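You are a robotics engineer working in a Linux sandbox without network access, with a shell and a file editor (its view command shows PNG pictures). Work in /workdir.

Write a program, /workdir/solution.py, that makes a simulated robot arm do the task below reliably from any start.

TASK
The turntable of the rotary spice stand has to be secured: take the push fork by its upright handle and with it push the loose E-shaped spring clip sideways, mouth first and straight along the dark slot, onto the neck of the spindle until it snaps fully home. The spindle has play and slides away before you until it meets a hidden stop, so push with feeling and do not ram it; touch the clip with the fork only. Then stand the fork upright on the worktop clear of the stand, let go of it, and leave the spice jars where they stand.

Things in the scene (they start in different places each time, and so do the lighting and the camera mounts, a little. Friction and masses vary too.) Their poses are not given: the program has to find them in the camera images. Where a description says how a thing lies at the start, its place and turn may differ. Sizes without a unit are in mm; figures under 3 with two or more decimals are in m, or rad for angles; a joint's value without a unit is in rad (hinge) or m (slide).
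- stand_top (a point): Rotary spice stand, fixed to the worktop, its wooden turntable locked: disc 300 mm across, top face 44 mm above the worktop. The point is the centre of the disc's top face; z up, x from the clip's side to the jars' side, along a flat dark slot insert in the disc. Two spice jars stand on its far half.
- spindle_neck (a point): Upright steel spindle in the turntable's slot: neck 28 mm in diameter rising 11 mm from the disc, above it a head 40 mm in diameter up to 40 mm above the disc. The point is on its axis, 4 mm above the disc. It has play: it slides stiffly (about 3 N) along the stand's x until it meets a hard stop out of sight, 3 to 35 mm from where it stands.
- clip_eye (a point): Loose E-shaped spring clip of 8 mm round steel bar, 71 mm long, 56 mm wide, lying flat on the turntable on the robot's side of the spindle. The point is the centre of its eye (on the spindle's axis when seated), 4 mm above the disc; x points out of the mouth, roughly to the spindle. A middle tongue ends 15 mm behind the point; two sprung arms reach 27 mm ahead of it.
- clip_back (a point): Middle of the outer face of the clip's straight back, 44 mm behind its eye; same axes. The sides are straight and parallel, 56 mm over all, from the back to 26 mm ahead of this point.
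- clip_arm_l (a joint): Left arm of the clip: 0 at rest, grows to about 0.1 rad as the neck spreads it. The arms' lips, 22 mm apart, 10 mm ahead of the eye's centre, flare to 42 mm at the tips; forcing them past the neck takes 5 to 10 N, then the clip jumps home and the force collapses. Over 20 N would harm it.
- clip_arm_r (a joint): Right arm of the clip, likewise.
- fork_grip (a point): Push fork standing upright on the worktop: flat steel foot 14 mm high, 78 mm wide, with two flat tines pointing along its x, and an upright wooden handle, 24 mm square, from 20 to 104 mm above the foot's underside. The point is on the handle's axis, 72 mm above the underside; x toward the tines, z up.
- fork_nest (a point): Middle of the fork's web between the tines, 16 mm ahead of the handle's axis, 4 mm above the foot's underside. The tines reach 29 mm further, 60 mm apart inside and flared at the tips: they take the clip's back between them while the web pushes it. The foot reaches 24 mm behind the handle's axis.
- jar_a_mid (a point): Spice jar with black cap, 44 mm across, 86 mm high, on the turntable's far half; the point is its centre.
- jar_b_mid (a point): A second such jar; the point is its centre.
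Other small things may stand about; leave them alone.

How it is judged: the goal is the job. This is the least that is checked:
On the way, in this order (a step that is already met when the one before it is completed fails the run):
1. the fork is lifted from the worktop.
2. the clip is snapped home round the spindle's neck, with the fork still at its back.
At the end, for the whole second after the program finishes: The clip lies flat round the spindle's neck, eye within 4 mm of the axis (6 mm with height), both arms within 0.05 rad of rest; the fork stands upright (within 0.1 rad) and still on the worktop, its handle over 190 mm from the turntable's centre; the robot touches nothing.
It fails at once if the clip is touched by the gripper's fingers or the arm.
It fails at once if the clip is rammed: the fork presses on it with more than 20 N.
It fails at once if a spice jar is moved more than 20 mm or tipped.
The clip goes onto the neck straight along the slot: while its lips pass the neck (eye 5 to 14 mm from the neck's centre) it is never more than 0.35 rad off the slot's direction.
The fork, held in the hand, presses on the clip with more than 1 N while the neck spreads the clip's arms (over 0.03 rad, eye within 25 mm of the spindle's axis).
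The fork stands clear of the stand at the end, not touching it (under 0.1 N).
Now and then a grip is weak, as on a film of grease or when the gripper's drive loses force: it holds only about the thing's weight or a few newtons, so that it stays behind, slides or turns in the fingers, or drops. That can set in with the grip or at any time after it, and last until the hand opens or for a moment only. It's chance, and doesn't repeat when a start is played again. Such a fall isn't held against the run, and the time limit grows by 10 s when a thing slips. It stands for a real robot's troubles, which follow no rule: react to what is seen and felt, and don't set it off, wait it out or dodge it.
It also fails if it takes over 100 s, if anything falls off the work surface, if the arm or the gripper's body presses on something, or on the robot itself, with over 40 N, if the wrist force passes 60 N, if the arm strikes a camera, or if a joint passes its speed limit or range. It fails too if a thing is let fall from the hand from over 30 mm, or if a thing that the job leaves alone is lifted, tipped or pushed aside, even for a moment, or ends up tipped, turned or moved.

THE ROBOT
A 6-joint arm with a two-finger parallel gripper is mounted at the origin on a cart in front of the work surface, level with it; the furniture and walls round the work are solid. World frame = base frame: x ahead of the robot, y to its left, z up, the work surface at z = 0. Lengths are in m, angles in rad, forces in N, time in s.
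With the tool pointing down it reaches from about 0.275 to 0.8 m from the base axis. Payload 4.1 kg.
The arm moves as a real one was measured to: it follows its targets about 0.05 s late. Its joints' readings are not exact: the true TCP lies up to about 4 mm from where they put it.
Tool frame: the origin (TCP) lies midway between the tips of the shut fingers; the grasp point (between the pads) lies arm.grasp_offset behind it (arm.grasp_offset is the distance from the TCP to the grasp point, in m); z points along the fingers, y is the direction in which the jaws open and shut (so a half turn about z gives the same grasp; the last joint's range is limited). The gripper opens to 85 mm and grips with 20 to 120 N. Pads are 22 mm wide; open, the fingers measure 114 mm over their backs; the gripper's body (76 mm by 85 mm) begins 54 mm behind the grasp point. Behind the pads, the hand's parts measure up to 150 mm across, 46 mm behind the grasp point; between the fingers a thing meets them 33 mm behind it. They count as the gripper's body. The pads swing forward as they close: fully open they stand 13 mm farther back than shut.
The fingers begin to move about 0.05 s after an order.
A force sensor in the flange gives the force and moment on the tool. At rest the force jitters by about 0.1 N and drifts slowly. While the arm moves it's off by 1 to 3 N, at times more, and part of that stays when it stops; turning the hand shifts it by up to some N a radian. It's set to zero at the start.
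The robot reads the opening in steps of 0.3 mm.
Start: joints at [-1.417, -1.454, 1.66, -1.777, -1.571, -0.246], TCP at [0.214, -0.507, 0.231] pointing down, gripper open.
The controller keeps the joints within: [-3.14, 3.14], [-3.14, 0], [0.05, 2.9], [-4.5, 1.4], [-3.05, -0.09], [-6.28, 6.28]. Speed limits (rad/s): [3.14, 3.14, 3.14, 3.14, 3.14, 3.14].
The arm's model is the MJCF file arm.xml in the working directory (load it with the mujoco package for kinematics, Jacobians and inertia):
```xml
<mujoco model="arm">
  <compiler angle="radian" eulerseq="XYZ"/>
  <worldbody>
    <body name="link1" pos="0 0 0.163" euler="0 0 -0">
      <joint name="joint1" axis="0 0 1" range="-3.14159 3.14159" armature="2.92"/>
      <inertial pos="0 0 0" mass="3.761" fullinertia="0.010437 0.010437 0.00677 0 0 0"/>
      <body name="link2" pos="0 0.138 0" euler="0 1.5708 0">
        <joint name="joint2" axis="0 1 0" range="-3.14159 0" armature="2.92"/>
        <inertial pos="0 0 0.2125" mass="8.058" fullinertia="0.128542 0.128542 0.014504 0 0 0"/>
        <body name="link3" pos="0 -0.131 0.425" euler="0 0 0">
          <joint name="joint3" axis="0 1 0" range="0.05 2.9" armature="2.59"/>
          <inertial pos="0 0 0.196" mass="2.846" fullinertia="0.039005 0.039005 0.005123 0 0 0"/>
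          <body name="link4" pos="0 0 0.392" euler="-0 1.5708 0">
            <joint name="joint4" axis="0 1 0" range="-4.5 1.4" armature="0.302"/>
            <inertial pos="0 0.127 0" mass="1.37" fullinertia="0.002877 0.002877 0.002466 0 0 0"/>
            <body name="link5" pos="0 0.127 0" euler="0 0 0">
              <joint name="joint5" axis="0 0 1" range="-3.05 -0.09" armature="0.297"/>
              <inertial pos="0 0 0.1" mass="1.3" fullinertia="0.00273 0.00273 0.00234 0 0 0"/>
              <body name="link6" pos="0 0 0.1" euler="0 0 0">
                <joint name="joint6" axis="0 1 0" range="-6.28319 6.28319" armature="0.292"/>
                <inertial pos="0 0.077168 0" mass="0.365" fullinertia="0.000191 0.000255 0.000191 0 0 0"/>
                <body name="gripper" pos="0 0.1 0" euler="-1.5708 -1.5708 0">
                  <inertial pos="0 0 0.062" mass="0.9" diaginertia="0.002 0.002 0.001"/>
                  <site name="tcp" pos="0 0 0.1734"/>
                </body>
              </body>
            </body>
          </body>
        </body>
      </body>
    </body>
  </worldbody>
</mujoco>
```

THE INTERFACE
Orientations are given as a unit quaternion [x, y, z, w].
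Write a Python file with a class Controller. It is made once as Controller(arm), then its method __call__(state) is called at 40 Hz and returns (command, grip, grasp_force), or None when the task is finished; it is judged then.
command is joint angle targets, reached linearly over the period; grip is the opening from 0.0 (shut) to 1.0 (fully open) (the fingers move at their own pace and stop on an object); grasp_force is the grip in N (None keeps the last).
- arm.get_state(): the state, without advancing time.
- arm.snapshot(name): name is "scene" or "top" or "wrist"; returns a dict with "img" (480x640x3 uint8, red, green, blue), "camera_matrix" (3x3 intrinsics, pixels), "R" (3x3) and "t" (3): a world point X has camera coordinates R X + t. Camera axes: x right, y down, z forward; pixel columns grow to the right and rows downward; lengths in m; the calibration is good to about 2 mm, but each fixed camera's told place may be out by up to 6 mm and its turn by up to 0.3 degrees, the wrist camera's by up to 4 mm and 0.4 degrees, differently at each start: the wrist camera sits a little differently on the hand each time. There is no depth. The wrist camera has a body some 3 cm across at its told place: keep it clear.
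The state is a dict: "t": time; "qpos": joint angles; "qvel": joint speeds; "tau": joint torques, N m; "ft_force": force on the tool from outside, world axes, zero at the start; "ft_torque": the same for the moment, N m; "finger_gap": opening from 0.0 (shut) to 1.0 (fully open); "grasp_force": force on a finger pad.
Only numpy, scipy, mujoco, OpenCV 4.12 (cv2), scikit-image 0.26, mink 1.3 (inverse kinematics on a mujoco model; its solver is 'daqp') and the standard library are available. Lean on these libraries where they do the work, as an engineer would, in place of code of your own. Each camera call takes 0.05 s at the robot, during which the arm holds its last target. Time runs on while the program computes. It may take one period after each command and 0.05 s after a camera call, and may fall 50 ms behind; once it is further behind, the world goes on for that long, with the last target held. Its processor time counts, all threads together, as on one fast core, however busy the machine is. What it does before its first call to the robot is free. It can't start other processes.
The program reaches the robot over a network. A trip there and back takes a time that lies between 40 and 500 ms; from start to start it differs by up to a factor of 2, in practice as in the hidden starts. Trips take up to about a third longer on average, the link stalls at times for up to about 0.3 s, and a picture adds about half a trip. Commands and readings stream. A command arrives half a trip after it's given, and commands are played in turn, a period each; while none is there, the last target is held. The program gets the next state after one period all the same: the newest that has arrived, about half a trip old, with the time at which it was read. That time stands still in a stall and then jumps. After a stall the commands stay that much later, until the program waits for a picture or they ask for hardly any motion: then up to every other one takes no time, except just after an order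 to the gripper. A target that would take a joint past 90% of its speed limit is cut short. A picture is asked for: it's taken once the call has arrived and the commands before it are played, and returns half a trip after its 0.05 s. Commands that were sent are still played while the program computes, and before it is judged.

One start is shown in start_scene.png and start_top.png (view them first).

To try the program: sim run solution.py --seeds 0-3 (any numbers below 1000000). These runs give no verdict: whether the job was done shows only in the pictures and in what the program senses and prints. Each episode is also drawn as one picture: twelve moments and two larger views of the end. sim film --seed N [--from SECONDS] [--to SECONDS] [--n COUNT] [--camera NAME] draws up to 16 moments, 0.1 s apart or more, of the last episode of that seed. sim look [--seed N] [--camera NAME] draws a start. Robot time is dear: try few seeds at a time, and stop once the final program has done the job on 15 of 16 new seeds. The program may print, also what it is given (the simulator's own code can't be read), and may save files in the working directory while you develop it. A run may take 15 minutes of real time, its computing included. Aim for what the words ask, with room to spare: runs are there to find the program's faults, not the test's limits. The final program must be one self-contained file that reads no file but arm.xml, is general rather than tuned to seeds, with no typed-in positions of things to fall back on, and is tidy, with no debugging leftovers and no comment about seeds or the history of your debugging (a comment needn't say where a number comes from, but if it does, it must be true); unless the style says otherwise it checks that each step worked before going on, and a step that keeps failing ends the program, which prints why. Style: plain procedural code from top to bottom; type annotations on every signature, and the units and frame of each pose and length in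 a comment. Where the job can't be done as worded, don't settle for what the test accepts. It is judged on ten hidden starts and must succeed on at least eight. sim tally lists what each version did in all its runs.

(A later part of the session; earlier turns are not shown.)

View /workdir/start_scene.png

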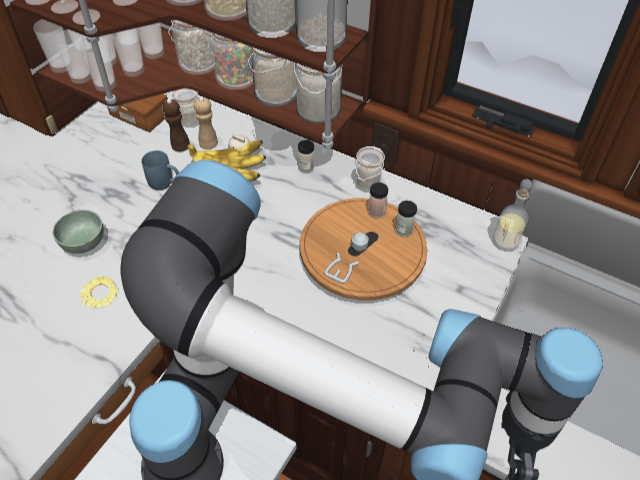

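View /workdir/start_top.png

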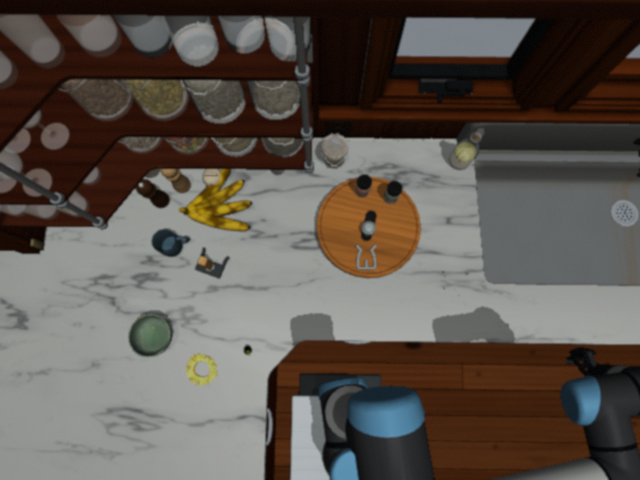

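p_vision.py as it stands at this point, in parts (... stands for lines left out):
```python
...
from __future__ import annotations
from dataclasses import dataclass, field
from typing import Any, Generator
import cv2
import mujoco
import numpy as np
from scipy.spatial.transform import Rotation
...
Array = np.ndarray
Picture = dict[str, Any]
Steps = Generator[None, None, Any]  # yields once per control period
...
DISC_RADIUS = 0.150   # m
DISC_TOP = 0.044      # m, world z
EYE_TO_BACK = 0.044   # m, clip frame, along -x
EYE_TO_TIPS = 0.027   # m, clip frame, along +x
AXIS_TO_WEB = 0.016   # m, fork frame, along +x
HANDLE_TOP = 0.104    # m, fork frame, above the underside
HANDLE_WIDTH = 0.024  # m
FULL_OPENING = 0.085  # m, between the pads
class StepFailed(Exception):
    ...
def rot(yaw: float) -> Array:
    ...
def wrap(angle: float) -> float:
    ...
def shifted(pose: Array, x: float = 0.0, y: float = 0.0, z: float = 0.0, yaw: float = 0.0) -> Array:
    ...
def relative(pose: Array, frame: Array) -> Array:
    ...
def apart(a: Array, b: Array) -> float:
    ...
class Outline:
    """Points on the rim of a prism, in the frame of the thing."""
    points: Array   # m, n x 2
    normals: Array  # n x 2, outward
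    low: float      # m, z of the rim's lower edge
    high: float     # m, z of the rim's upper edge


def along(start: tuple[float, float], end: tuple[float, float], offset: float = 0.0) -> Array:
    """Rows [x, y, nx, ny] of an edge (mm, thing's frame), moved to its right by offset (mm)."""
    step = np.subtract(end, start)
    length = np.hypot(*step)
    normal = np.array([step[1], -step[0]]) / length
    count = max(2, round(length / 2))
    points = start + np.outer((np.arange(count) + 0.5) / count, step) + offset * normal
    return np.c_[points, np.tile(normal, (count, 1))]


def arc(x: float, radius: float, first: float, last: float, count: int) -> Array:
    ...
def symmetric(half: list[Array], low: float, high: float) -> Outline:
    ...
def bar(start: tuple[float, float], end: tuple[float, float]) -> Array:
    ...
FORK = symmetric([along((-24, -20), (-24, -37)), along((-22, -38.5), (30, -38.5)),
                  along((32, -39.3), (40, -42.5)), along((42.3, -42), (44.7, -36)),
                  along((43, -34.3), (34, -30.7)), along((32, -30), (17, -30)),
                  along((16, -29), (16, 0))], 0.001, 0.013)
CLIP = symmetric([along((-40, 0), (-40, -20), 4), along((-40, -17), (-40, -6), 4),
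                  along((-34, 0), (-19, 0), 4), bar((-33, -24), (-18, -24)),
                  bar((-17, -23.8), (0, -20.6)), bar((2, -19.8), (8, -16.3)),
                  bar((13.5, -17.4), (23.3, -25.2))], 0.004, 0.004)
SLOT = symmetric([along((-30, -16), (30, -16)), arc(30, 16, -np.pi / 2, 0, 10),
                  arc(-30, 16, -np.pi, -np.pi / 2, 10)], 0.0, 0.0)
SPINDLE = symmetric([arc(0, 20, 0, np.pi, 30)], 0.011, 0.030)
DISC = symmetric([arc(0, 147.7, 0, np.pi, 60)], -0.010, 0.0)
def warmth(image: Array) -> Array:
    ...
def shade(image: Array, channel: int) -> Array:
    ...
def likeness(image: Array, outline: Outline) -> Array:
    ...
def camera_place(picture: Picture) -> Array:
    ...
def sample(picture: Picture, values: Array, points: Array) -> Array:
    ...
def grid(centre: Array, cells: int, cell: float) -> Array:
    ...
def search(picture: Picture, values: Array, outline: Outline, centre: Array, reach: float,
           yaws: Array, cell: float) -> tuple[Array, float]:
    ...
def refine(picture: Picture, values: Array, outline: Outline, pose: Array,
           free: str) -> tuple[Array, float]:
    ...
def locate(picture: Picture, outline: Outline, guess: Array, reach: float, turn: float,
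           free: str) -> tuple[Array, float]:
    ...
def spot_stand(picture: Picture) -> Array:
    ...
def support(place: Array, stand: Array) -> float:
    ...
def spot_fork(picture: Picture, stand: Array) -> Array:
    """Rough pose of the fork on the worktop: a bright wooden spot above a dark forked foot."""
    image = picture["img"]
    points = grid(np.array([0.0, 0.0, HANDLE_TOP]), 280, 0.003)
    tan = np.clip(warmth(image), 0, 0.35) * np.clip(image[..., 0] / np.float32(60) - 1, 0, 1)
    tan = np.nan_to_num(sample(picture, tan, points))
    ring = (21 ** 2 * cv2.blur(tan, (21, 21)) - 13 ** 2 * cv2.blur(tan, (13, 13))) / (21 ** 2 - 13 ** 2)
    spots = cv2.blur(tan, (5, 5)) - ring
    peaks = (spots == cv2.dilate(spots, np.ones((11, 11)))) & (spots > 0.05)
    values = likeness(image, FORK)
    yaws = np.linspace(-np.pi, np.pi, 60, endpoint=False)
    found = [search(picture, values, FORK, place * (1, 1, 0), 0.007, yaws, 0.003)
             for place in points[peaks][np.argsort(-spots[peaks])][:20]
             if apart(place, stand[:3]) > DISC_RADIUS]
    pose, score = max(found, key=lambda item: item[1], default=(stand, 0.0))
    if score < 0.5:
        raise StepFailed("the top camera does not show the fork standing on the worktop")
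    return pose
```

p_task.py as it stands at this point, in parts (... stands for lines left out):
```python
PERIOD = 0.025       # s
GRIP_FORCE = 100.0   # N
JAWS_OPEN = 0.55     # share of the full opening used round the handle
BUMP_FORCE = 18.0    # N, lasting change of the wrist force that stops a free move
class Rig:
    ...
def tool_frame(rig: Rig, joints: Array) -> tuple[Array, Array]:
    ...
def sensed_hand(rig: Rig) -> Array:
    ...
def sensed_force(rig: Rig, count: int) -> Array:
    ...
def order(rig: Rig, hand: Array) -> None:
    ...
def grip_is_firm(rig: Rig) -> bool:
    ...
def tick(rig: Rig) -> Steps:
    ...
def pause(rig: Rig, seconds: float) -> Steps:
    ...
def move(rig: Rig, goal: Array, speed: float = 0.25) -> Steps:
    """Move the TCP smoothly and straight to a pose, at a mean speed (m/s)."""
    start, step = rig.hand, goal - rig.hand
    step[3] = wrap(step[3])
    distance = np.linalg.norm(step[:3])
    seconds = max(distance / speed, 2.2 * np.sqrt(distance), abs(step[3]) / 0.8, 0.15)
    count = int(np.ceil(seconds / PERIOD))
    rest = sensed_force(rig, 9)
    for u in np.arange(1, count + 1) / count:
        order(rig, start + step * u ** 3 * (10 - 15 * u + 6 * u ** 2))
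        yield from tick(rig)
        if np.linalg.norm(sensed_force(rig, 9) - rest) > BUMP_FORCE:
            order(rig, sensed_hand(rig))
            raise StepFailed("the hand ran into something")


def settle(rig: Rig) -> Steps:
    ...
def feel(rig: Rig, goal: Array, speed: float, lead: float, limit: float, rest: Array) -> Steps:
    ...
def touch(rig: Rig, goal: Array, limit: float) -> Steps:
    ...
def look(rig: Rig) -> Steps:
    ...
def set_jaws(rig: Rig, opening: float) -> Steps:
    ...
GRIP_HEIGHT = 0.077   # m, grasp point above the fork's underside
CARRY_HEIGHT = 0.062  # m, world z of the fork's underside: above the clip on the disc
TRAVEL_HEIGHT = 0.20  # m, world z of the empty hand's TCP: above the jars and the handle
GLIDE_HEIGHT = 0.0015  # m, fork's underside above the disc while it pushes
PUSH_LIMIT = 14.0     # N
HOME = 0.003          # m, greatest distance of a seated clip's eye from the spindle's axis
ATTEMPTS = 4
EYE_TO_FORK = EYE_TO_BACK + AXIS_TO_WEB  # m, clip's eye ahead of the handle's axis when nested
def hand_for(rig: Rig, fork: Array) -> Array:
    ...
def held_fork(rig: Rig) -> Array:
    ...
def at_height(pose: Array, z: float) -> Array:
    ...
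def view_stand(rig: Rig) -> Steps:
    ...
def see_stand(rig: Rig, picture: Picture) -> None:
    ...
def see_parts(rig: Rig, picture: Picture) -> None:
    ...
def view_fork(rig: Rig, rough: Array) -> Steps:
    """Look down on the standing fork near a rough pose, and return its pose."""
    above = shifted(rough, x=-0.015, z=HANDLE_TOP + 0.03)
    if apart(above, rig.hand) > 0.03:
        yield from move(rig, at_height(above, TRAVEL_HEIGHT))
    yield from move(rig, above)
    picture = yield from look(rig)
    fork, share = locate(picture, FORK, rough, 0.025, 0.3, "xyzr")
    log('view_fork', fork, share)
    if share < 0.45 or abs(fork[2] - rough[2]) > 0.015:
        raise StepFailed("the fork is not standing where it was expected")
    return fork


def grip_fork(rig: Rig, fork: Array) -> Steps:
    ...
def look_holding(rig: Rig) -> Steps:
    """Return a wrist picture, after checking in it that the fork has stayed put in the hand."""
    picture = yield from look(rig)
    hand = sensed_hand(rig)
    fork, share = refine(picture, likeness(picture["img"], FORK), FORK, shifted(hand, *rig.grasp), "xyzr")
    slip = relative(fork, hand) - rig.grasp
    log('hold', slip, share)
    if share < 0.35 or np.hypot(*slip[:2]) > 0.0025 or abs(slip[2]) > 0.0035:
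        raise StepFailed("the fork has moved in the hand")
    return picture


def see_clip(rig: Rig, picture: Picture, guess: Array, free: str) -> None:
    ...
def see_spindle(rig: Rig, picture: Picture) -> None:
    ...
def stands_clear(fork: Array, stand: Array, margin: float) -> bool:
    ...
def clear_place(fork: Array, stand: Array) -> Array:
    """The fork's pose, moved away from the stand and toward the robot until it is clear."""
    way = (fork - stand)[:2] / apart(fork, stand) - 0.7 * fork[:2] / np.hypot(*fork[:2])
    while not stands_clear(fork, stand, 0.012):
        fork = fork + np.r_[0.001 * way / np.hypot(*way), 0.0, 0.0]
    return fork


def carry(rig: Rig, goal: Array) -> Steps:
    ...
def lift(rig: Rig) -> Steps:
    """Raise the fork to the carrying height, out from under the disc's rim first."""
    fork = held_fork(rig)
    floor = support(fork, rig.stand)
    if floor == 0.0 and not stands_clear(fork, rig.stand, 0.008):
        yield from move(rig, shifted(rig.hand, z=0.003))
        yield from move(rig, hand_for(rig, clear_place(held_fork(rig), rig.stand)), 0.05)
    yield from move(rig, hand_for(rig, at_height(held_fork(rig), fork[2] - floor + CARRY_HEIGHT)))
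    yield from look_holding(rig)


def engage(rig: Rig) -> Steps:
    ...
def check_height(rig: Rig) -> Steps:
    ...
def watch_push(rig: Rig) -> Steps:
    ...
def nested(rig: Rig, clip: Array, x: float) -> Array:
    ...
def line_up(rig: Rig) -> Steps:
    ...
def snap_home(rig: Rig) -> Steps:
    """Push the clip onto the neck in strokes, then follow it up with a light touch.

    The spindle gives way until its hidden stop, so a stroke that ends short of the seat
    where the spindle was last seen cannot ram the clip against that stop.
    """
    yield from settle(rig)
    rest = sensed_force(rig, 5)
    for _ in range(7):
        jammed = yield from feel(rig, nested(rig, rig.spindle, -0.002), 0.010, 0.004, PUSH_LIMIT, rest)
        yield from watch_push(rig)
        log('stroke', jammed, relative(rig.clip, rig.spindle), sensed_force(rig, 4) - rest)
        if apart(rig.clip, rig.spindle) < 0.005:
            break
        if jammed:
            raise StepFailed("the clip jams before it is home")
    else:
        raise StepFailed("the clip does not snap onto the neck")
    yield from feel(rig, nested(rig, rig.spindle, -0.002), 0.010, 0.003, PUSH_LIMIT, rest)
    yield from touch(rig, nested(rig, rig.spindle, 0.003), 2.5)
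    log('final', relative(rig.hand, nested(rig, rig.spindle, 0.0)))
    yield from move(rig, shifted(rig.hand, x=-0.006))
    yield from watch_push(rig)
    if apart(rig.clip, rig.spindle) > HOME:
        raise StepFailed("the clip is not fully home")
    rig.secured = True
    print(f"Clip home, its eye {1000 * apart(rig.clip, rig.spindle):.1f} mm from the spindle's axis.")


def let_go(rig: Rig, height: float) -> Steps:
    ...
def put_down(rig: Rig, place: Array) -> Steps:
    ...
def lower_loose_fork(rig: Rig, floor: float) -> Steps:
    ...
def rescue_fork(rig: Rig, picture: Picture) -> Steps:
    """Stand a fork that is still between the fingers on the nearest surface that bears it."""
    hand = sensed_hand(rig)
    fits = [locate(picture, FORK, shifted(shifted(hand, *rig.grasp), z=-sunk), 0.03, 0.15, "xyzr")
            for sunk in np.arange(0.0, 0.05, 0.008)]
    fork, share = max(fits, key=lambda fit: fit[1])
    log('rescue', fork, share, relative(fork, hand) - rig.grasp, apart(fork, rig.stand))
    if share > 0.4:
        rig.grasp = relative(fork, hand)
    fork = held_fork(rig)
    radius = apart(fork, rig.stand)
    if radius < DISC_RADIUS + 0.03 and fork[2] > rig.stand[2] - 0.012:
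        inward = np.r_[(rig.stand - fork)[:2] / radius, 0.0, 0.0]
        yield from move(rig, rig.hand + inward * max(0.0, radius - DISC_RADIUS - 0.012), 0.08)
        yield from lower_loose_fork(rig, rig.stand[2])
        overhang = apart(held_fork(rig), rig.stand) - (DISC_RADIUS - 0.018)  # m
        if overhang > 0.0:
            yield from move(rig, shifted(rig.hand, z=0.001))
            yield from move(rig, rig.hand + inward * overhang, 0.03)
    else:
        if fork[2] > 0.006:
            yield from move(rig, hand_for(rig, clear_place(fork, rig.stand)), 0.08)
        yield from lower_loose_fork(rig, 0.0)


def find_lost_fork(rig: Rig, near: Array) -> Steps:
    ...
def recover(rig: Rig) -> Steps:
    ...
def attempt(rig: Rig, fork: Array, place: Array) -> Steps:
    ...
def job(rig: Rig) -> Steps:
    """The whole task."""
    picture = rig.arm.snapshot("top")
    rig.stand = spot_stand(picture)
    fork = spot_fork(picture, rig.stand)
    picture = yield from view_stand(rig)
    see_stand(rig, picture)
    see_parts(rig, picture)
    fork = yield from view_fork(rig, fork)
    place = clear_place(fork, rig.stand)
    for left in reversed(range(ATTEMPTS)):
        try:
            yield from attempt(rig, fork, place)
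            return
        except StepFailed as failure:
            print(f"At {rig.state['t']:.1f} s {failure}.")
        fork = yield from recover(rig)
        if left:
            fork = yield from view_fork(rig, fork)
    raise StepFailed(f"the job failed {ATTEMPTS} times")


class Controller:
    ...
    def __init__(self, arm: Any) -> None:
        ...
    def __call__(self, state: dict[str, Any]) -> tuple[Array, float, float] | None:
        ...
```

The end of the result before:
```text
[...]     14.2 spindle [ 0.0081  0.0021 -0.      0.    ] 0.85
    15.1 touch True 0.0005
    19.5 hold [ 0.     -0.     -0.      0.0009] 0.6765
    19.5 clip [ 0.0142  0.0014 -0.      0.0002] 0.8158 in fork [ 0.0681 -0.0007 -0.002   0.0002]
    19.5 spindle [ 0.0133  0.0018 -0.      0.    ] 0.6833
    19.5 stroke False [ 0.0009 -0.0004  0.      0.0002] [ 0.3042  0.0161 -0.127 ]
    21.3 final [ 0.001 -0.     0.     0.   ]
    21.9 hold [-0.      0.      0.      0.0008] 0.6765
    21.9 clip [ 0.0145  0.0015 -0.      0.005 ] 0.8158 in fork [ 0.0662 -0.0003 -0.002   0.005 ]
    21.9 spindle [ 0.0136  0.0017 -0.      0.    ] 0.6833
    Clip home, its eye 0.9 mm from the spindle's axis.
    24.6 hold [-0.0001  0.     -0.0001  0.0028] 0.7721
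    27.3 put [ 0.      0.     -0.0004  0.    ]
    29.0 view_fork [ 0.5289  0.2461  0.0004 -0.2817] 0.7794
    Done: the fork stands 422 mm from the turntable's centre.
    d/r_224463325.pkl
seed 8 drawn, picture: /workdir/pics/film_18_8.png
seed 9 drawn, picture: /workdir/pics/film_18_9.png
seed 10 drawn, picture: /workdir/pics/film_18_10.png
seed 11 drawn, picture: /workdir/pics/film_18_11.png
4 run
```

```bash
cd /workdir; cat > t4.py <<'E'
from p_vision import *
import pickle,glob
np.set_printoptions(precision=1,suppress=True,linewidth=220)
bad=[];E=[]
for f in sorted(glob.glob('d/r_*')):
    if '224332617' in f or '224376380' in f: continue
    o=pickle.load(open(f,'rb'));r=o['rows'];g=None
    for p in o['pics'][1:]:
        row=r[min(np.searchsorted(r[:,0],p['time']),len(r)-1)]
        if row[16]<60: g=None;continue
        h=row[1:5]
        if g is None: g=relative(locate(p,FORK,shifted(h,z=-.0585),.009,.1,'xyzr')[0],h);continue
        e=shifted(h,*g);v=likeness(p['img'],FORK)
        a,sa=refine(p,v,FORK,e,'xyzr');res=[relative(a,e)[0]*1e3,sa*10]
        for dx in (0,.005,.01,.02):
            b,sb=locate(p,FORK,shifted(e,x=dx),.024,0,'xyzr');res+=[relative(b,e)[0]*1e3,relative(b,e)[2]*1e3,sb*10]
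        b,sb=refine(p,v,FORK,shifted(e,x=.01),'xyzr');res+=[relative(b,e)[0]*1e3,sb*10]
        E.append(res)
        if max(abs(res[0]),*np.abs(res[2:14:3]))>1: print(f,round(p['time'],1),np.array(res));bad.append(cv2.resize(p['img'][130:330,230:450,::-1],None,fx=2.5,fy=2.5,interpolation=cv2.INTER_CUBIC))
E=np.array(E);print(len(E),E.min(0),E.max(0))
if bad: cv2.imwrite('m1.png',np.hstack(bad[:3]))
E
python t4.py
```

View /workdir/m1.png

```text
d/r_224024499.pkl 25.6 [-0.4  6.5  4.5 -0.1  6.6  4.5 -0.1  6.6  4.5 -0.1  6.6  4.5 -0.1  6.6  8.1  4.9]
d/r_224026100.pkl 26.0 [0.1 6.6 1.6 0.2 6.5 1.6 0.2 6.5 0.1 0.1 6.6 0.1 0.1 6.6 5.4 6.3]
d/r_224230615.pkl 21.3 [ 2.   7.8  2.  -0.2  7.8  2.  -0.2  7.8  2.  -0.2  7.8  2.  -0.2  7.8 11.6  4.4]
d/r_224230615.pkl 23.2 [ 1.7  7.7  1.7 -0.2  7.6  1.7 -0.2  7.7  1.7 -0.2  7.7  1.7 -0.2  7.6  5.6  6.1]
d/r_224232775.pkl 23.8 [-0.2  6.2  1.9 -0.4  5.7  1.9 -0.4  5.7 -0.2 -0.2  6.2  1.9 -0.4  5.7  5.8  6. ]
d/r_224463325.pkl 21.8 [-0.   6.8  1.8  0.2  6.3  1.9  0.1  6.4 -0.   0.   6.8 -0.   0.   6.8  5.9  6.1]
d/r_224468274.pkl 22.1 [ 2.   7.9  2.  -0.5  7.9  2.  -0.5  7.9  2.  -0.5  7.9  2.  -0.5  7.9 11.   4.5]
d/r_224468274.pkl 23.9 [ 1.8  6.8  5.6 -0.2  6.2  5.6 -0.2  6.2  5.6 -0.2  6.2  1.8 -0.5  6.8  5.6  6.2]
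d/r_224483400.pkl 32.1 [ 1.9  7.2 -0.   0.   6.8  1.9 -0.2  7.2  1.9 -0.2  7.2  1.9 -0.2  7.2  7.8  5.9]
d/r_224483400.pkl 34.5 [-0.1  6.7  1.9 -0.   7.1 -0.1  0.   6.7  5.8  0.1  6.5  5.8  0.1  6.5  5.8  6.5]
70 [-0.7  6.2 -0.7 -0.5  5.7 -0.8 -0.5  5.7 -0.8 -0.5  6.2 -0.7 -0.5  5.7  1.9  4. ] [ 2.   7.9  5.6  0.6  7.9  5.6  0.6  7.9  5.8  0.6  7.9  5.8  0.6  7.9 13.6  6.9]
```

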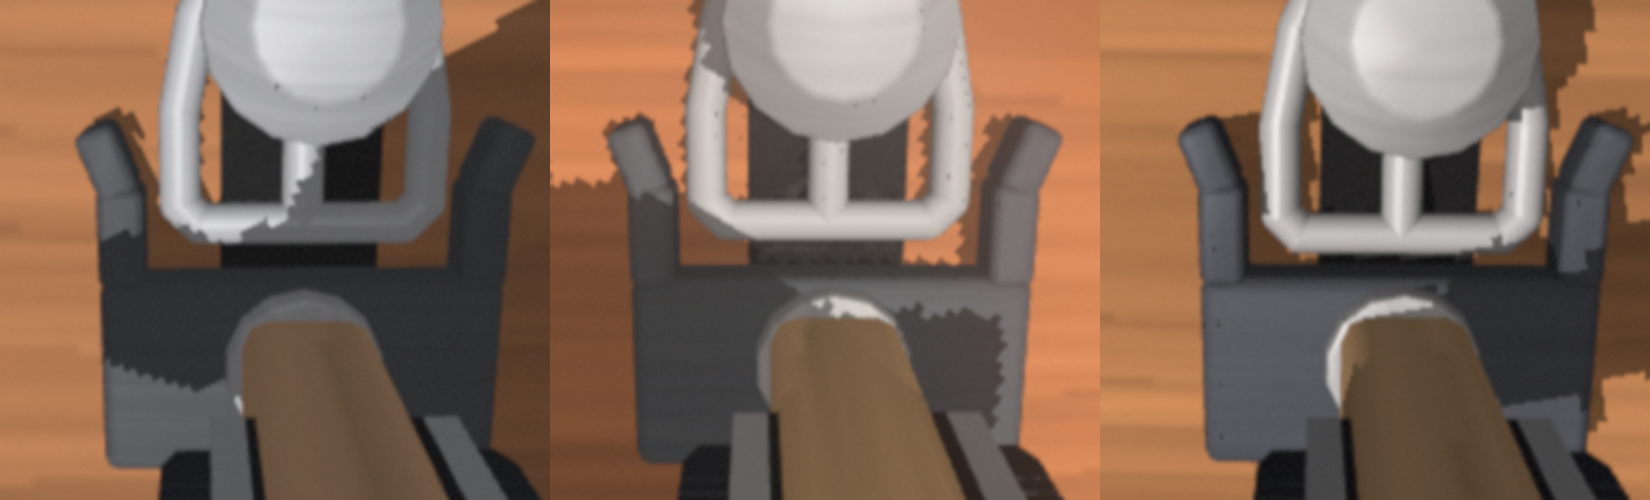

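```bash
cd /workdir; python - <<'E'
s=open('p_vision.py').read()
a=s.index("FORK = ");b=s.index("CLIP = ")
s=s[:a]+'''# The middle of the fork's web is left out: the slot and the clip's back imitate its edge.
FORK = symmetric([along((-24, -20), (-24, -37)), along((-22, -38.5), (30, -38.5)),
                  along((32, -39.3), (40, -42.5)), along((42.3, -42), (44.7, -36), spacing=0.7),
                  along((43, -34.3), (34, -30.7)), along((32, -30), (17, -30)),
                  along((16, -29), (16, -19), spacing=1.2)], 0.001, 0.013)
'''+s[b:]
s=s.replace('''def along(start: tuple[float, float], end: tuple[float, float], offset: float = 0.0) -> Array:
    """Rows [x, y, nx, ny] of an edge (mm, thing's frame), moved to its right by offset (mm)."""''','''def along(start: tuple[float, float], end: tuple[float, float], offset: float = 0.0,
          spacing: float = 2.0) -> Array:
    """Rows [x, y, nx, ny] of an edge, moved to its right by offset (all in mm, thing's frame)."""''').replace("round(length / 2)","round(length / spacing)")
open('p_vision.py','w').write(s)
E
python t4.py; sed 's/^    pose, score = max(found/    print(sorted([round(f[1],2) for f in found])[::-1][:3],end=" ")\n&/' p_vision.py > v2.py; python - <<'E'
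from v2 import *
import pickle,glob
np.set_printoptions(precision=3,suppress=True)
for f in sorted(glob.glob('d/r_*')):
    o=pickle.load(open(f,'rb'));p=o['pics'][0];s=spot_stand(p);k=spot_fork(p,s);print(k,locate(o['pics'][2],FORK,k,.025,.3,'xyzr'))
E
```

```text
d/r_224468274.pkl 26.6 [-0.2  7.3 -0.2 -0.1  7.3 -2.2  0.1  7.  -0.2 -0.1  7.3 -0.2 -0.1  7.3  6.7  4.3]
d/r_224483400.pkl 21.7 [-0.1  6.8 -0.5 -0.1  6.3 -2.2 -0.1  6.7 -0.1 -0.3  6.8 -0.1 -0.3  6.9  7.2  4.5]
d/r_224483400.pkl 29.9 [-0.3  6.9 -2.3  0.1  7.  -0.3 -0.2  6.8 -0.3 -0.2  6.7 -2.3  0.1  7.  14.6  4. ]
d/r_224483400.pkl 32.1 [-0.   6.8 -0.  -0.1  7.1 -2.1  0.2  7.  -0.  -0.1  6.9 -2.1  0.2  7.  11.2  4. ]
d/r_224483400.pkl 37.3 [-0.1  7.4 -2.2  0.   7.  -0.1  0.   7.2 -0.1  0.   7.4 -2.2  0.   7.  10.1  4. ]
70 [-0.8  6.5 -2.3 -0.5  6.3 -2.2 -0.5  6.4 -0.7 -0.5  6.4 -2.3 -0.5  6.   3.7  3.1] [ 0.5  7.9  0.5  0.5  7.9  0.5  0.5  7.9  0.5  0.5  7.9  0.5  0.5  7.9 14.7  5.8]
[0.8, 0.42, 0.42] [0.42 0.42 0.   0.  ] (array([0.419, 0.416, 0.003, 0.045]), 0.7941176470588235)
[0.81, 0.42, 0.38] [ 0.483  0.312  0.    -0.419] (array([ 0.493,  0.304,  0.003, -0.428]), 0.8014705882352942)
[0.88, 0.46, 0.38] [ 0.498  0.264  0.    -0.105] (array([ 0.493,  0.26 ,  0.001, -0.039]), 0.8161764705882353)
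[0.98, 0.49, 0.43] [0.516 0.279 0.    0.733] (array([0.519, 0.285, 0.003, 0.708]), 0.8161764705882353)
[0.95, 0.43, 0.4] [ 0.579  0.21   0.    -0.209] (array([ 0.586,  0.204,  0.   , -0.201]), 0.8455882352941176)
[0.97, 0.44, 0.44] [0.429 0.318 0.    0.838] (array([ 0.437,  0.317, -0.001,  0.817]), 0.8161764705882353)
[0.9, 0.35, 0.32] [ 0.522  0.207  0.    -0.419] (array([ 0.524,  0.206,  0.004, -0.376]), 0.8161764705882353)
[0.88, 0.46, 0.43] [ 0.489  0.342  0.    -0.209] (array([ 0.491,  0.338,  0.003, -0.163]), 0.8088235294117647)
[0.85, 0.45, 0.4] [ 0.522  0.249  0.    -0.314] (array([ 0.53 ,  0.246,  0.001, -0.281]), 0.8455882352941176)
[0.93, 0.39, 0.38] [0.555 0.237 0.    0.   ] (array([0.552, 0.23 , 0.003, 0.036]), 0.8235294117647058)
[0.92, 0.37, 0.36] [0.384 0.294 0.    0.419] (array([ 0.386,  0.291, -0.001,  0.471]), 0.7941176470588235)
[0.91, 0.47, 0.42] [ 0.408  0.294  0.    -0.419] (array([ 0.41 ,  0.296,  0.002, -0.438]), 0.8308823529411765)
```

```bash
cd /workdir; python - <<'E'
s=open('p_task.py').read()
def sub(a,b,n=1):
    global s
    assert s.count(a)==n,a
    s=s.replace(a,b)
sub('''refine(picture, likeness(picture["img"], FORK), FORK, shifted(hand, *rig.grasp), "xyzr")''','''locate(picture, FORK, shifted(hand, *rig.grasp), 0.024, 0.0, "xyzr")''')
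sub("share < 0.35 or np.hypot(*slip[:2]) > 0.0025","share < 0.4 or np.hypot(*slip[:2]) > 0.004")
sub("nested(rig, rig.spindle, -0.002)","nested(rig, rig.spindle, -0.0025)",2)
sub("    slip = relative(fork, hand) - rig.grasp\n","    slip = relative(fork, hand) - rig.grasp  # m and rad, hand's frame\n")
sub("    radius = apart(fork, rig.stand)\n","    radius = apart(fork, rig.stand)  # m\n")
sub("    floor = support(fork, rig.stand)\n","    floor = support(fork, rig.stand)  # m, world z\n")
sub("    distance = np.linalg.norm(step[:3])\n","    distance = np.linalg.norm(step[:3])  # m\n")
sub('''    for left in reversed(range(ATTEMPTS)):''','''    for _ in range(ATTEMPTS):''')
sub('''        fork = yield from recover(rig)
        if left:
            fork = yield from view_fork(rig, fork)
''','''        fork = yield from recover(rig)
''')
sub('''< HOME
    return fork
''','''< HOME
    return (yield from view_fork(rig, fork))
''')
open('p_task.py','w').write(s)
E
cat p_vision.py p_task.py | grep -v "^ *log(" | cat -s | python -c "
import sys,re
s=sys.stdin.read()
s=re.sub(r'\n\n(?=(def |class |@dataclass|# -----|# Each frame))',r'\n\n\n',s)
s=re.sub(r'(# -{20}[^\n]*)\n\n\n',r'\1\n\n',s)
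open('solution.py','w').write(s)"; python -c "import solution"; sed -n '275,800p' solution.py; awk 'length>110' solution.py
```

```text
PERIOD = 0.025       # s
GRIP_FORCE = 100.0   # N
JAWS_OPEN = 0.55     # share of the full opening used round the handle
BUMP_FORCE = 18.0    # N, lasting change of the wrist force that stops a free move


@dataclass
class Rig:
    """The robot, its present orders and what is known of the scene."""
    arm: Any
    model: mujoco.MjModel
    data: mujoco.MjData
    state: dict[str, Any]
    joints: Array                 # rad, ordered
    hand: Array                   # ordered pose of the TCP: pointing down, yaw of the tool's x
    opening: float = 1.0          # ordered, 0 to 1
    forces: list[Array] = field(default_factory=list)  # N, world: the latest wrist readings
    holding: bool = False         # the fork is supposed to be firm in the hand
    secured: bool = False         # the clip was pushed home and seen there
    grasp: Array = field(default_factory=lambda: np.zeros(4))    # pose of the fork in the hand's frame
    stand: Array = field(default_factory=lambda: np.zeros(4))    # pose of the disc's top, x along the slot
    clip: Array = field(default_factory=lambda: np.zeros(4))     # pose, as last seen
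    spindle: Array = field(default_factory=lambda: np.zeros(4))  # pose, as last seen, x along the slot


def tool_frame(rig: Rig, joints: Array) -> tuple[Array, Array]:
    """Position (m) and rotation matrix of the TCP in the world."""
    rig.data.qpos[:] = joints
    mujoco.mj_kinematics(rig.model, rig.data)
    return rig.data.site_xpos[0].copy(), rig.data.site_xmat[0].reshape(3, 3).copy()


def sensed_hand(rig: Rig) -> Array:
    """Pose of the TCP by the latest joint readings."""
    position, rotation = tool_frame(rig, rig.state["qpos"])
    return np.r_[position, np.arctan2(rotation[1, 0], rotation[0, 0])]


def sensed_force(rig: Rig, count: int) -> Array:
    """Median of the latest wrist force readings (N, world)."""
    return np.median(rig.forces[-count:], axis=0)


def order(rig: Rig, hand: Array) -> None:
    """Set the joint targets that put the TCP at a pose."""
    cos, sin = np.cos(hand[3]), np.sin(hand[3])
    wanted = np.array([[cos, sin, 0], [sin, -cos, 0], [0, 0, -1]])
    joints, jacobian = rig.joints.copy(), np.zeros((6, 6))
    for _ in range(3):
        position, rotation = tool_frame(rig, joints)
        error = np.r_[hand[:3] - position, Rotation.from_matrix(wanted @ rotation.T).as_rotvec()]
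        mujoco.mj_comPos(rig.model, rig.data)
        mujoco.mj_jacSite(rig.model, rig.data, jacobian[:3], jacobian[3:], 0)
        joints += np.linalg.solve(jacobian, error)
    rig.joints, rig.hand = joints, hand.copy()


def grip_is_firm(rig: Rig) -> bool:
    """Whether the pads press hard on something as wide as the handle."""
    gap = rig.state["finger_gap"] * FULL_OPENING  # m
    return abs(gap - HANDLE_WIDTH) < 0.005 and rig.state["grasp_force"] > 0.4 * GRIP_FORCE


def tick(rig: Rig) -> Steps:
    """Let one period pass, watching the grip while the fork is held."""
    yield
    if rig.holding and not grip_is_firm(rig):
        raise StepFailed("the grip on the fork gave way")


def pause(rig: Rig, seconds: float) -> Steps:
    """Hold still."""
    for _ in range(round(seconds / PERIOD)):
        yield from tick(rig)


def move(rig: Rig, goal: Array, speed: float = 0.25) -> Steps:
    """Move the TCP smoothly and straight to a pose, at a mean speed (m/s)."""
    start, step = rig.hand, goal - rig.hand
    step[3] = wrap(step[3])
    distance = np.linalg.norm(step[:3])  # m
    seconds = max(distance / speed, 2.2 * np.sqrt(distance), abs(step[3]) / 0.8, 0.15)
    count = int(np.ceil(seconds / PERIOD))
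    rest = sensed_force(rig, 9)
    for u in np.arange(1, count + 1) / count:
        order(rig, start + step * u ** 3 * (10 - 15 * u + 6 * u ** 2))
        yield from tick(rig)
        if np.linalg.norm(sensed_force(rig, 9) - rest) > BUMP_FORCE:
            order(rig, sensed_hand(rig))
            raise StepFailed("the hand ran into something")


def settle(rig: Rig) -> Steps:
    """Wait until the readings have caught up with the orders."""
    for _ in range(round(1.5 / PERIOD)):
        if np.linalg.norm((sensed_hand(rig) - rig.hand)[:3]) < 0.001:
            break
        yield from tick(rig)
    yield from pause(rig, 0.25)


def feel(rig: Rig, goal: Array, speed: float, lead: float, limit: float, rest: Array) -> Steps:
    """Creep from rest toward a TCP pose at a speed (m/s); returns whether something resisted.

    Resistance is a force that differs by limit (N) from the unloaded reading, rest (N, world).
    Orders run at most lead (m) ahead of the readings, which bounds the overshoot on a slow link.
    """
    start, step = rig.hand, goal - rig.hand
    step[3] = wrap(step[3])
    length = max(float(np.linalg.norm(step[:3])), 1e-6)  # m
    origin = sensed_hand(rig)
    ordered, waited = 0.0, 0.0  # m along the way; s since the orders last advanced
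    while waited < 2.0:
        reached = float((sensed_hand(rig) - origin)[:3] @ step[:3]) / length
        if np.linalg.norm(sensed_force(rig, 2) - rest) > limit:
            order(rig, start + step * np.clip(reached, 0.0, ordered) / length)
            return True
        if ordered == length and reached > length - lead / 2:
            return False
        ahead = min(ordered + speed * PERIOD, reached + lead, length)
        waited = 0.0 if ahead > ordered else waited + PERIOD
        ordered = max(ordered, ahead)
        order(rig, start + step * ordered / length)
        yield from tick(rig)
    return True


def touch(rig: Rig, goal: Array, limit: float) -> Steps:
    """Creep toward a TCP pose until a light contact of limit (N); returns whether there was one."""
    yield from settle(rig)
    return (yield from feel(rig, goal, 0.004, 0.001, limit, sensed_force(rig, 5)))


def look(rig: Rig) -> Steps:
    """Come to rest and return a wrist picture; the readings are up to date afterwards."""
    yield from pause(rig, 0.15)
    picture = rig.arm.snapshot("wrist")
    yield from pause(rig, 0.1)
    return picture


def set_jaws(rig: Rig, opening: float) -> Steps:
    """Open the fingers to a share of their travel, and wait until they are there."""
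    rig.holding, rig.opening = False, opening
    for _ in range(round(3.0 / PERIOD)):
        yield
        if abs(rig.state["finger_gap"] - opening) < 0.08:
            return
    raise StepFailed("the fingers do not open")


# ---------------------------------------------------------------- the job

GRIP_HEIGHT = 0.077   # m, grasp point above the fork's underside
CARRY_HEIGHT = 0.062  # m, world z of the fork's underside: above the clip on the disc
TRAVEL_HEIGHT = 0.20  # m, world z of the empty hand's TCP: above the jars and the handle
GLIDE_HEIGHT = 0.0015  # m, fork's underside above the disc while it pushes
PUSH_LIMIT = 14.0     # N
HOME = 0.003          # m, greatest distance of a seated clip's eye from the spindle's axis
ATTEMPTS = 4
EYE_TO_FORK = EYE_TO_BACK + AXIS_TO_WEB  # m, clip's eye ahead of the handle's axis when nested


def hand_for(rig: Rig, fork: Array) -> Array:
    """The TCP pose that puts the held fork at a pose."""
    yaw = fork[3] - rig.grasp[3]
    return np.r_[fork[:2] - rot(yaw) @ rig.grasp[:2], fork[2] - rig.grasp[2], yaw]


def held_fork(rig: Rig) -> Array:
    """Pose of the held fork at the ordered hand pose."""
    return shifted(rig.hand, *rig.grasp)


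def at_height(pose: Array, z: float) -> Array:
    """The pose with another world z (m)."""
    return np.r_[pose[:2], z, pose[3]]


def view_stand(rig: Rig) -> Steps:
    """Return a wrist picture of the turntable from above."""
    outward = np.arctan2(rig.stand[1], rig.stand[0])
    yield from move(rig, shifted(np.r_[rig.stand[:2], TRAVEL_HEIGHT, outward], x=-0.085), 0.3)
    return (yield from look(rig))


def see_stand(rig: Rig, picture: Picture) -> None:
    """Measure the disc and its slot, whose x points away from the robot, near their rough pose."""
    values = likeness(picture["img"], DISC)
    disc, _ = search(picture, values, DISC, rig.stand, 0.03, np.zeros(1), 0.003)
    disc, disc_share = refine(picture, values, DISC, disc, "xyz")
    disc[3] = np.arctan2(disc[1], disc[0])
    rig.stand, slot_share = locate(picture, SLOT, disc, 0.005, np.pi / 2, "xyr")
    if min(disc_share, slot_share) < 0.25:
        raise StepFailed("the wrist camera does not show the turntable and its slot")


def see_parts(rig: Rig, picture: Picture) -> None:
    """Find the clip and the spindle anywhere along the slot."""
    rig.clip, clip_share = locate(picture, CLIP, shifted(rig.stand, x=-0.04), 0.075, 0.8, "xyzr")
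    rig.spindle, spindle_share = locate(picture, SPINDLE, rig.stand, 0.04, 0.0, "xy")
    if clip_share < 0.4 or spindle_share < 0.3:
        raise StepFailed("the wrist camera does not show the clip and the spindle")


def view_fork(rig: Rig, rough: Array) -> Steps:
    """Look down on the standing fork near a rough pose, and return its pose."""
    above = shifted(rough, x=-0.015, z=HANDLE_TOP + 0.03)
    if apart(above, rig.hand) > 0.03:
        yield from move(rig, at_height(above, TRAVEL_HEIGHT))
    yield from move(rig, above)
    picture = yield from look(rig)
    fork, share = locate(picture, FORK, rough, 0.025, 0.3, "xyzr")
    if share < 0.45 or abs(fork[2] - rough[2]) > 0.015:
        raise StepFailed("the fork is not standing where it was expected")
    return fork


def grip_fork(rig: Rig, fork: Array) -> Steps:
    """Grip the handle of the fork standing at a pose, the camera on the side of the tines."""
    hand = shifted(fork, z=GRIP_HEIGHT - rig.arm.grasp_offset)
    rig.opening = JAWS_OPEN
    yield from move(rig, at_height(hand, fork[2] + HANDLE_TOP + 0.012))
    yield from move(rig, hand, 0.07)
    rig.opening, rig.grasp = 0.0, relative(fork, hand)
    yield from pause(rig, 0.6)
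    picture = yield from look(rig)
    if not grip_is_firm(rig):
        raise StepFailed("the fingers have no firm hold of the handle")
    held, share = locate(picture, FORK, fork, 0.009, 0.1, "xyzr")
    if share < 0.4:
        raise StepFailed("the fork is not seen in the hand")
    rig.holding, rig.grasp = True, relative(held, sensed_hand(rig))


def look_holding(rig: Rig) -> Steps:
    """Return a wrist picture, after checking in it that the fork has stayed put in the hand."""
    picture = yield from look(rig)
    hand = sensed_hand(rig)
    fork, share = locate(picture, FORK, shifted(hand, *rig.grasp), 0.024, 0.0, "xyzr")
    slip = relative(fork, hand) - rig.grasp  # m and rad, hand's frame
    if share < 0.4 or np.hypot(*slip[:2]) > 0.004 or abs(slip[2]) > 0.0035:
        raise StepFailed("the fork has moved in the hand")
    return picture


def see_clip(rig: Rig, picture: Picture, guess: Array, free: str) -> None:
    """Update the clip's pose from a picture, searching near a guessed pose."""
    clip, share = locate(picture, CLIP, guess, 0.024, 0.35, free)
    if share < 0.4:
        raise StepFailed("the clip is not seen")
    rig.clip = clip


def see_spindle(rig: Rig, picture: Picture) -> None:
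    """Update the spindle's pose from a picture."""
    guess = at_height(shifted(rig.spindle, x=0.008), rig.clip[2])
    spindle, share = locate(picture, SPINDLE, guess, 0.02, 0.0, "xy")
    if share < 0.3:
        raise StepFailed("the spindle is not seen")
    rig.spindle = spindle


def stands_clear(fork: Array, stand: Array, margin: float) -> bool:
    """Whether the foot is off the disc and the handle 0.19 m from its centre, by a margin (m)."""
    foot = fork[:2] + FORK.points @ rot(fork[3]).T - stand[:2]  # m, world axes, from the centre
    return apart(fork, stand) > 0.19 + margin and np.hypot(*foot.T).min() > DISC_RADIUS + margin


def clear_place(fork: Array, stand: Array) -> Array:
    """The fork's pose, moved away from the stand and toward the robot until it is clear."""
    way = (fork - stand)[:2] / apart(fork, stand) - 0.7 * fork[:2] / np.hypot(*fork[:2])
    while not stands_clear(fork, stand, 0.012):
        fork = fork + np.r_[0.001 * way / np.hypot(*way), 0.0, 0.0]
    return fork


def carry(rig: Rig, goal: Array) -> Steps:
    """Carry the fork at its present height to above a pose, round the jars' half of the disc."""
    start = held_fork(rig)
    ends = np.array([relative(start, rig.stand), relative(goal, rig.stand)])[:, :2]
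    line = np.linspace(ends[0], ends[1], 30)  # m, stand frame
    if np.any((line[:, 0] > 0.0) & (np.hypot(*line.T) < 0.21)):
        side = np.sign(ends[:, 1].sum())
        corner = shifted(rig.stand, x=-0.09, y=0.21 * side)
        yield from move(rig, hand_for(rig, np.r_[corner[:2], start[2:]]), 0.2)
    yield from move(rig, hand_for(rig, at_height(goal, start[2])), 0.2)


def lift(rig: Rig) -> Steps:
    """Raise the fork to the carrying height, out from under the disc's rim first."""
    fork = held_fork(rig)
    floor = support(fork, rig.stand)  # m, world z
    if floor == 0.0 and not stands_clear(fork, rig.stand, 0.008):
        yield from move(rig, shifted(rig.hand, z=0.003))
        yield from move(rig, hand_for(rig, clear_place(held_fork(rig), rig.stand)), 0.05)
    yield from move(rig, hand_for(rig, at_height(held_fork(rig), fork[2] - floor + CARRY_HEIGHT)))
    yield from look_holding(rig)


def engage(rig: Rig) -> Steps:
    """Bring the fork down to the disc behind the clip, with the clip's back between its tines."""
    gap = 0.010  # m, from the web to the clip's back
    yield from carry(rig, shifted(rig.clip, x=-EYE_TO_FORK - gap))
    picture = yield from look_holding(rig)
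    see_clip(rig, picture, rig.clip, "xyzr")
    behind = shifted(rig.clip, x=-EYE_TO_FORK - gap)
    yield from move(rig, hand_for(rig, shifted(behind, z=0.012)))
    yield from move(rig, hand_for(rig, shifted(behind, z=GLIDE_HEIGHT + 0.0005)))


def check_height(rig: Rig) -> Steps:
    """Feel for the disc below the fork, and hold the fork just above it."""
    touched = yield from touch(rig, hand_for(rig, at_height(held_fork(rig), rig.clip[2] - 0.004)), 4.0)
    if not touched:
        raise StepFailed("the fork was not felt to touch the disc")
    yield from move(rig, shifted(rig.hand, z=GLIDE_HEIGHT))


def watch_push(rig: Rig) -> Steps:
    """Look at the fork, the clip before it and the spindle."""
    picture = yield from look_holding(rig)
    see_clip(rig, picture, at_height(shifted(held_fork(rig), x=EYE_TO_FORK), rig.clip[2]), "xyr")
    see_spindle(rig, picture)


def nested(rig: Rig, clip: Array, x: float) -> Array:
    """The TCP pose, at its present height, that puts the web x (m) past the back of a clip pose."""
    return at_height(hand_for(rig, shifted(clip, x=x - EYE_TO_FORK)), rig.hand[2])


def line_up(rig: Rig) -> Steps:
    """Steer the clip onto the slot's centre line, its tips just short of the neck."""
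    ready = shifted(rig.spindle, x=-EYE_TO_TIPS - 0.008)
    if relative(rig.clip, ready)[0] < -0.004:
        yield from move(rig, nested(rig, rig.clip, 0.002), 0.03)
        yield from move(rig, nested(rig, ready, 0.0), 0.025)
    yield from watch_push(rig)
    offset = relative(rig.clip, rig.spindle)
    if abs(offset[1]) > 0.008 or abs(offset[3]) > 0.25:
        raise StepFailed("the clip is not lined up with the slot")


def snap_home(rig: Rig) -> Steps:
    """Push the clip onto the neck in strokes, then follow it up with a light touch.

    The spindle gives way until its hidden stop, so a stroke that ends short of the seat
    where the spindle was last seen cannot ram the clip against that stop.
    """
    yield from settle(rig)
    rest = sensed_force(rig, 5)
    for _ in range(7):
        jammed = yield from feel(rig, nested(rig, rig.spindle, -0.0025), 0.010, 0.004, PUSH_LIMIT, rest)
        yield from watch_push(rig)
        if apart(rig.clip, rig.spindle) < 0.005:
            break
        if jammed:
            raise StepFailed("the clip jams before it is home")
    else:
        raise StepFailed("the clip does not snap onto the neck")
    yield from feel(rig, nested(rig, rig.spindle, -0.0025), 0.010, 0.003, PUSH_LIMIT, rest)
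    yield from touch(rig, nested(rig, rig.spindle, 0.003), 2.5)
    yield from move(rig, shifted(rig.hand, x=-0.006))
    yield from watch_push(rig)
    if apart(rig.clip, rig.spindle) > HOME:
        raise StepFailed("the clip is not fully home")
    rig.secured = True
    print(f"Clip home, its eye {1000 * apart(rig.clip, rig.spindle):.1f} mm from the spindle's axis.")


def let_go(rig: Rig, height: float) -> Steps:
    """Open the fingers and raise the TCP straight up to a world z (m)."""
    yield from set_jaws(rig, JAWS_OPEN)
    yield from move(rig, at_height(rig.hand, height))


def put_down(rig: Rig, place: Array) -> Steps:
    """Carry the fork to a pose on the worktop, stand it there and let go."""
    yield from move(rig, hand_for(rig, at_height(held_fork(rig), place[2] + CARRY_HEIGHT)))
    yield from carry(rig, place)
    yield from look_holding(rig)
    yield from move(rig, hand_for(rig, shifted(place, z=0.005)), 0.07)
    if not (yield from touch(rig, hand_for(rig, shifted(place, z=-0.005)), 4.0)):
        raise StepFailed("the fork was not felt to touch the worktop")
    yield from let_go(rig, place[2] + HANDLE_TOP + 0.03)


def lower_loose_fork(rig: Rig, floor: float) -> Steps:
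    """Lower the fork, wherever it hangs in the fingers, until it is on a surface at world z (m)."""
    gap = held_fork(rig)[2] - floor  # m
    if gap > 0.012:
        yield from move(rig, shifted(rig.hand, z=0.010 - gap), 0.08)
    deepest = floor + GRIP_HEIGHT - rig.arm.grasp_offset - 0.003  # m, world z of the TCP
    goal = max(hand_for(rig, at_height(held_fork(rig), floor - 0.006))[2], deepest)
    if goal < rig.hand[2]:
        yield from touch(rig, at_height(rig.hand, goal), 4.0)


def rescue_fork(rig: Rig, picture: Picture) -> Steps:
    """Stand a fork that is still between the fingers on the nearest surface that bears it."""
    hand = sensed_hand(rig)
    fits = [locate(picture, FORK, shifted(shifted(hand, *rig.grasp), z=-sunk), 0.03, 0.15, "xyzr")
            for sunk in np.arange(0.0, 0.05, 0.008)]
    fork, share = max(fits, key=lambda fit: fit[1])
    if share > 0.4:
        rig.grasp = relative(fork, hand)
    fork = held_fork(rig)
    radius = apart(fork, rig.stand)  # m
    if radius < DISC_RADIUS + 0.03 and fork[2] > rig.stand[2] - 0.012:
        inward = np.r_[(rig.stand - fork)[:2] / radius, 0.0, 0.0]
        yield from move(rig, rig.hand + inward * max(0.0, radius - DISC_RADIUS - 0.012), 0.08)
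        yield from lower_loose_fork(rig, rig.stand[2])
        overhang = apart(held_fork(rig), rig.stand) - (DISC_RADIUS - 0.018)  # m
        if overhang > 0.0:
            yield from move(rig, shifted(rig.hand, z=0.001))
            yield from move(rig, rig.hand + inward * overhang, 0.03)
    else:
        if fork[2] > 0.006:
            yield from move(rig, hand_for(rig, clear_place(fork, rig.stand)), 0.08)
        yield from lower_loose_fork(rig, 0.0)


def find_lost_fork(rig: Rig, near: Array) -> Steps:
    """Search the worktop and the disc round a pose for the standing fork; returns its pose."""
    yield from move(rig, shifted(at_height(near, TRAVEL_HEIGHT + 0.04), x=-0.02))
    picture = yield from look(rig)
    values = likeness(picture["img"], FORK)
    yaws = near[3] + np.linspace(-np.pi / 2, np.pi / 2, 31)
    fits = []
    for floor in (0.0, DISC_TOP):
        pose, _ = search(picture, values, FORK, at_height(near, floor), 0.12, yaws, 0.003)
        pose, share = refine(picture, values, FORK, pose, "xyr")
        fits.append((pose, share if support(pose, rig.stand) == floor else 0.0))
    fork, share = max(fits, key=lambda fit: fit[1])
    if share < 0.4:
        raise StepFailed("the fork is not standing anywhere near where it left the hand")
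    return fork


def recover(rig: Rig) -> Steps:
    """After a failed step: free the hand and look at everything again. Returns the fork's pose."""
    rig.holding = False
    near = sensed_hand(rig)
    picture = yield from look(rig)
    if rig.opening == 0.0 and rig.state["finger_gap"] > 0.1:
        yield from rescue_fork(rig, picture)
        near = rig.hand
    yield from let_go(rig, TRAVEL_HEIGHT)
    fork = yield from find_lost_fork(rig, near)
    see_parts(rig, (yield from view_stand(rig)))
    rig.secured = rig.secured and apart(rig.clip, rig.spindle) < HOME
    return (yield from view_fork(rig, fork))


def attempt(rig: Rig, fork: Array, place: Array) -> Steps:
    """Do what is left of the job, with the fork standing at a pose and a pose to leave it at."""
    if not (rig.secured and stands_clear(fork, rig.stand, 0.006)):
        yield from grip_fork(rig, fork)
        yield from lift(rig)
        if not rig.secured:
            yield from engage(rig)
            yield from line_up(rig)
            yield from check_height(rig)
            yield from snap_home(rig)
        yield from put_down(rig, place)
        fork = yield from view_fork(rig, place)
        if not stands_clear(fork, rig.stand, 0.004):
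            raise StepFailed("the fork stands too close to the stand")
    print(f"Done: the fork stands {1000 * apart(fork, rig.stand):.0f} mm from the turntable's centre.")


def job(rig: Rig) -> Steps:
    """The whole task."""
    picture = rig.arm.snapshot("top")
    rig.stand = spot_stand(picture)
    fork = spot_fork(picture, rig.stand)
    picture = yield from view_stand(rig)
    see_stand(rig, picture)
    see_parts(rig, picture)
    fork = yield from view_fork(rig, fork)
    place = clear_place(fork, rig.stand)
    for _ in range(ATTEMPTS):
        try:
            yield from attempt(rig, fork, place)
            return
        except StepFailed as failure:
            print(f"At {rig.state['t']:.1f} s {failure}.")
        fork = yield from recover(rig)
    raise StepFailed(f"the job failed {ATTEMPTS} times")


class Controller:
    """Runs the job one control period at a time."""

    def __init__(self, arm: Any) -> None:
        model = mujoco.MjModel.from_xml_path("arm.xml")
        state = arm.get_state()
        self.rig = Rig(arm, model, mujoco.MjData(model), state, np.array(state["qpos"]), np.zeros(4))
        self.rig.hand = sensed_hand(self.rig)
        self.steps = job(self.rig)

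    def __call__(self, state: dict[str, Any]) -> tuple[Array, float, float] | None:
        rig = self.rig
        rig.state = state
        rig.forces = rig.forces[-15:] + [np.array(state["ft_force"])]
        try:
            next(self.steps)
        except StopIteration:
            return None
        except StepFailed as failure:
            print(f"Stopped: {failure}")
            return None
        return rig.joints, rig.opening, GRIP_FORCE
```

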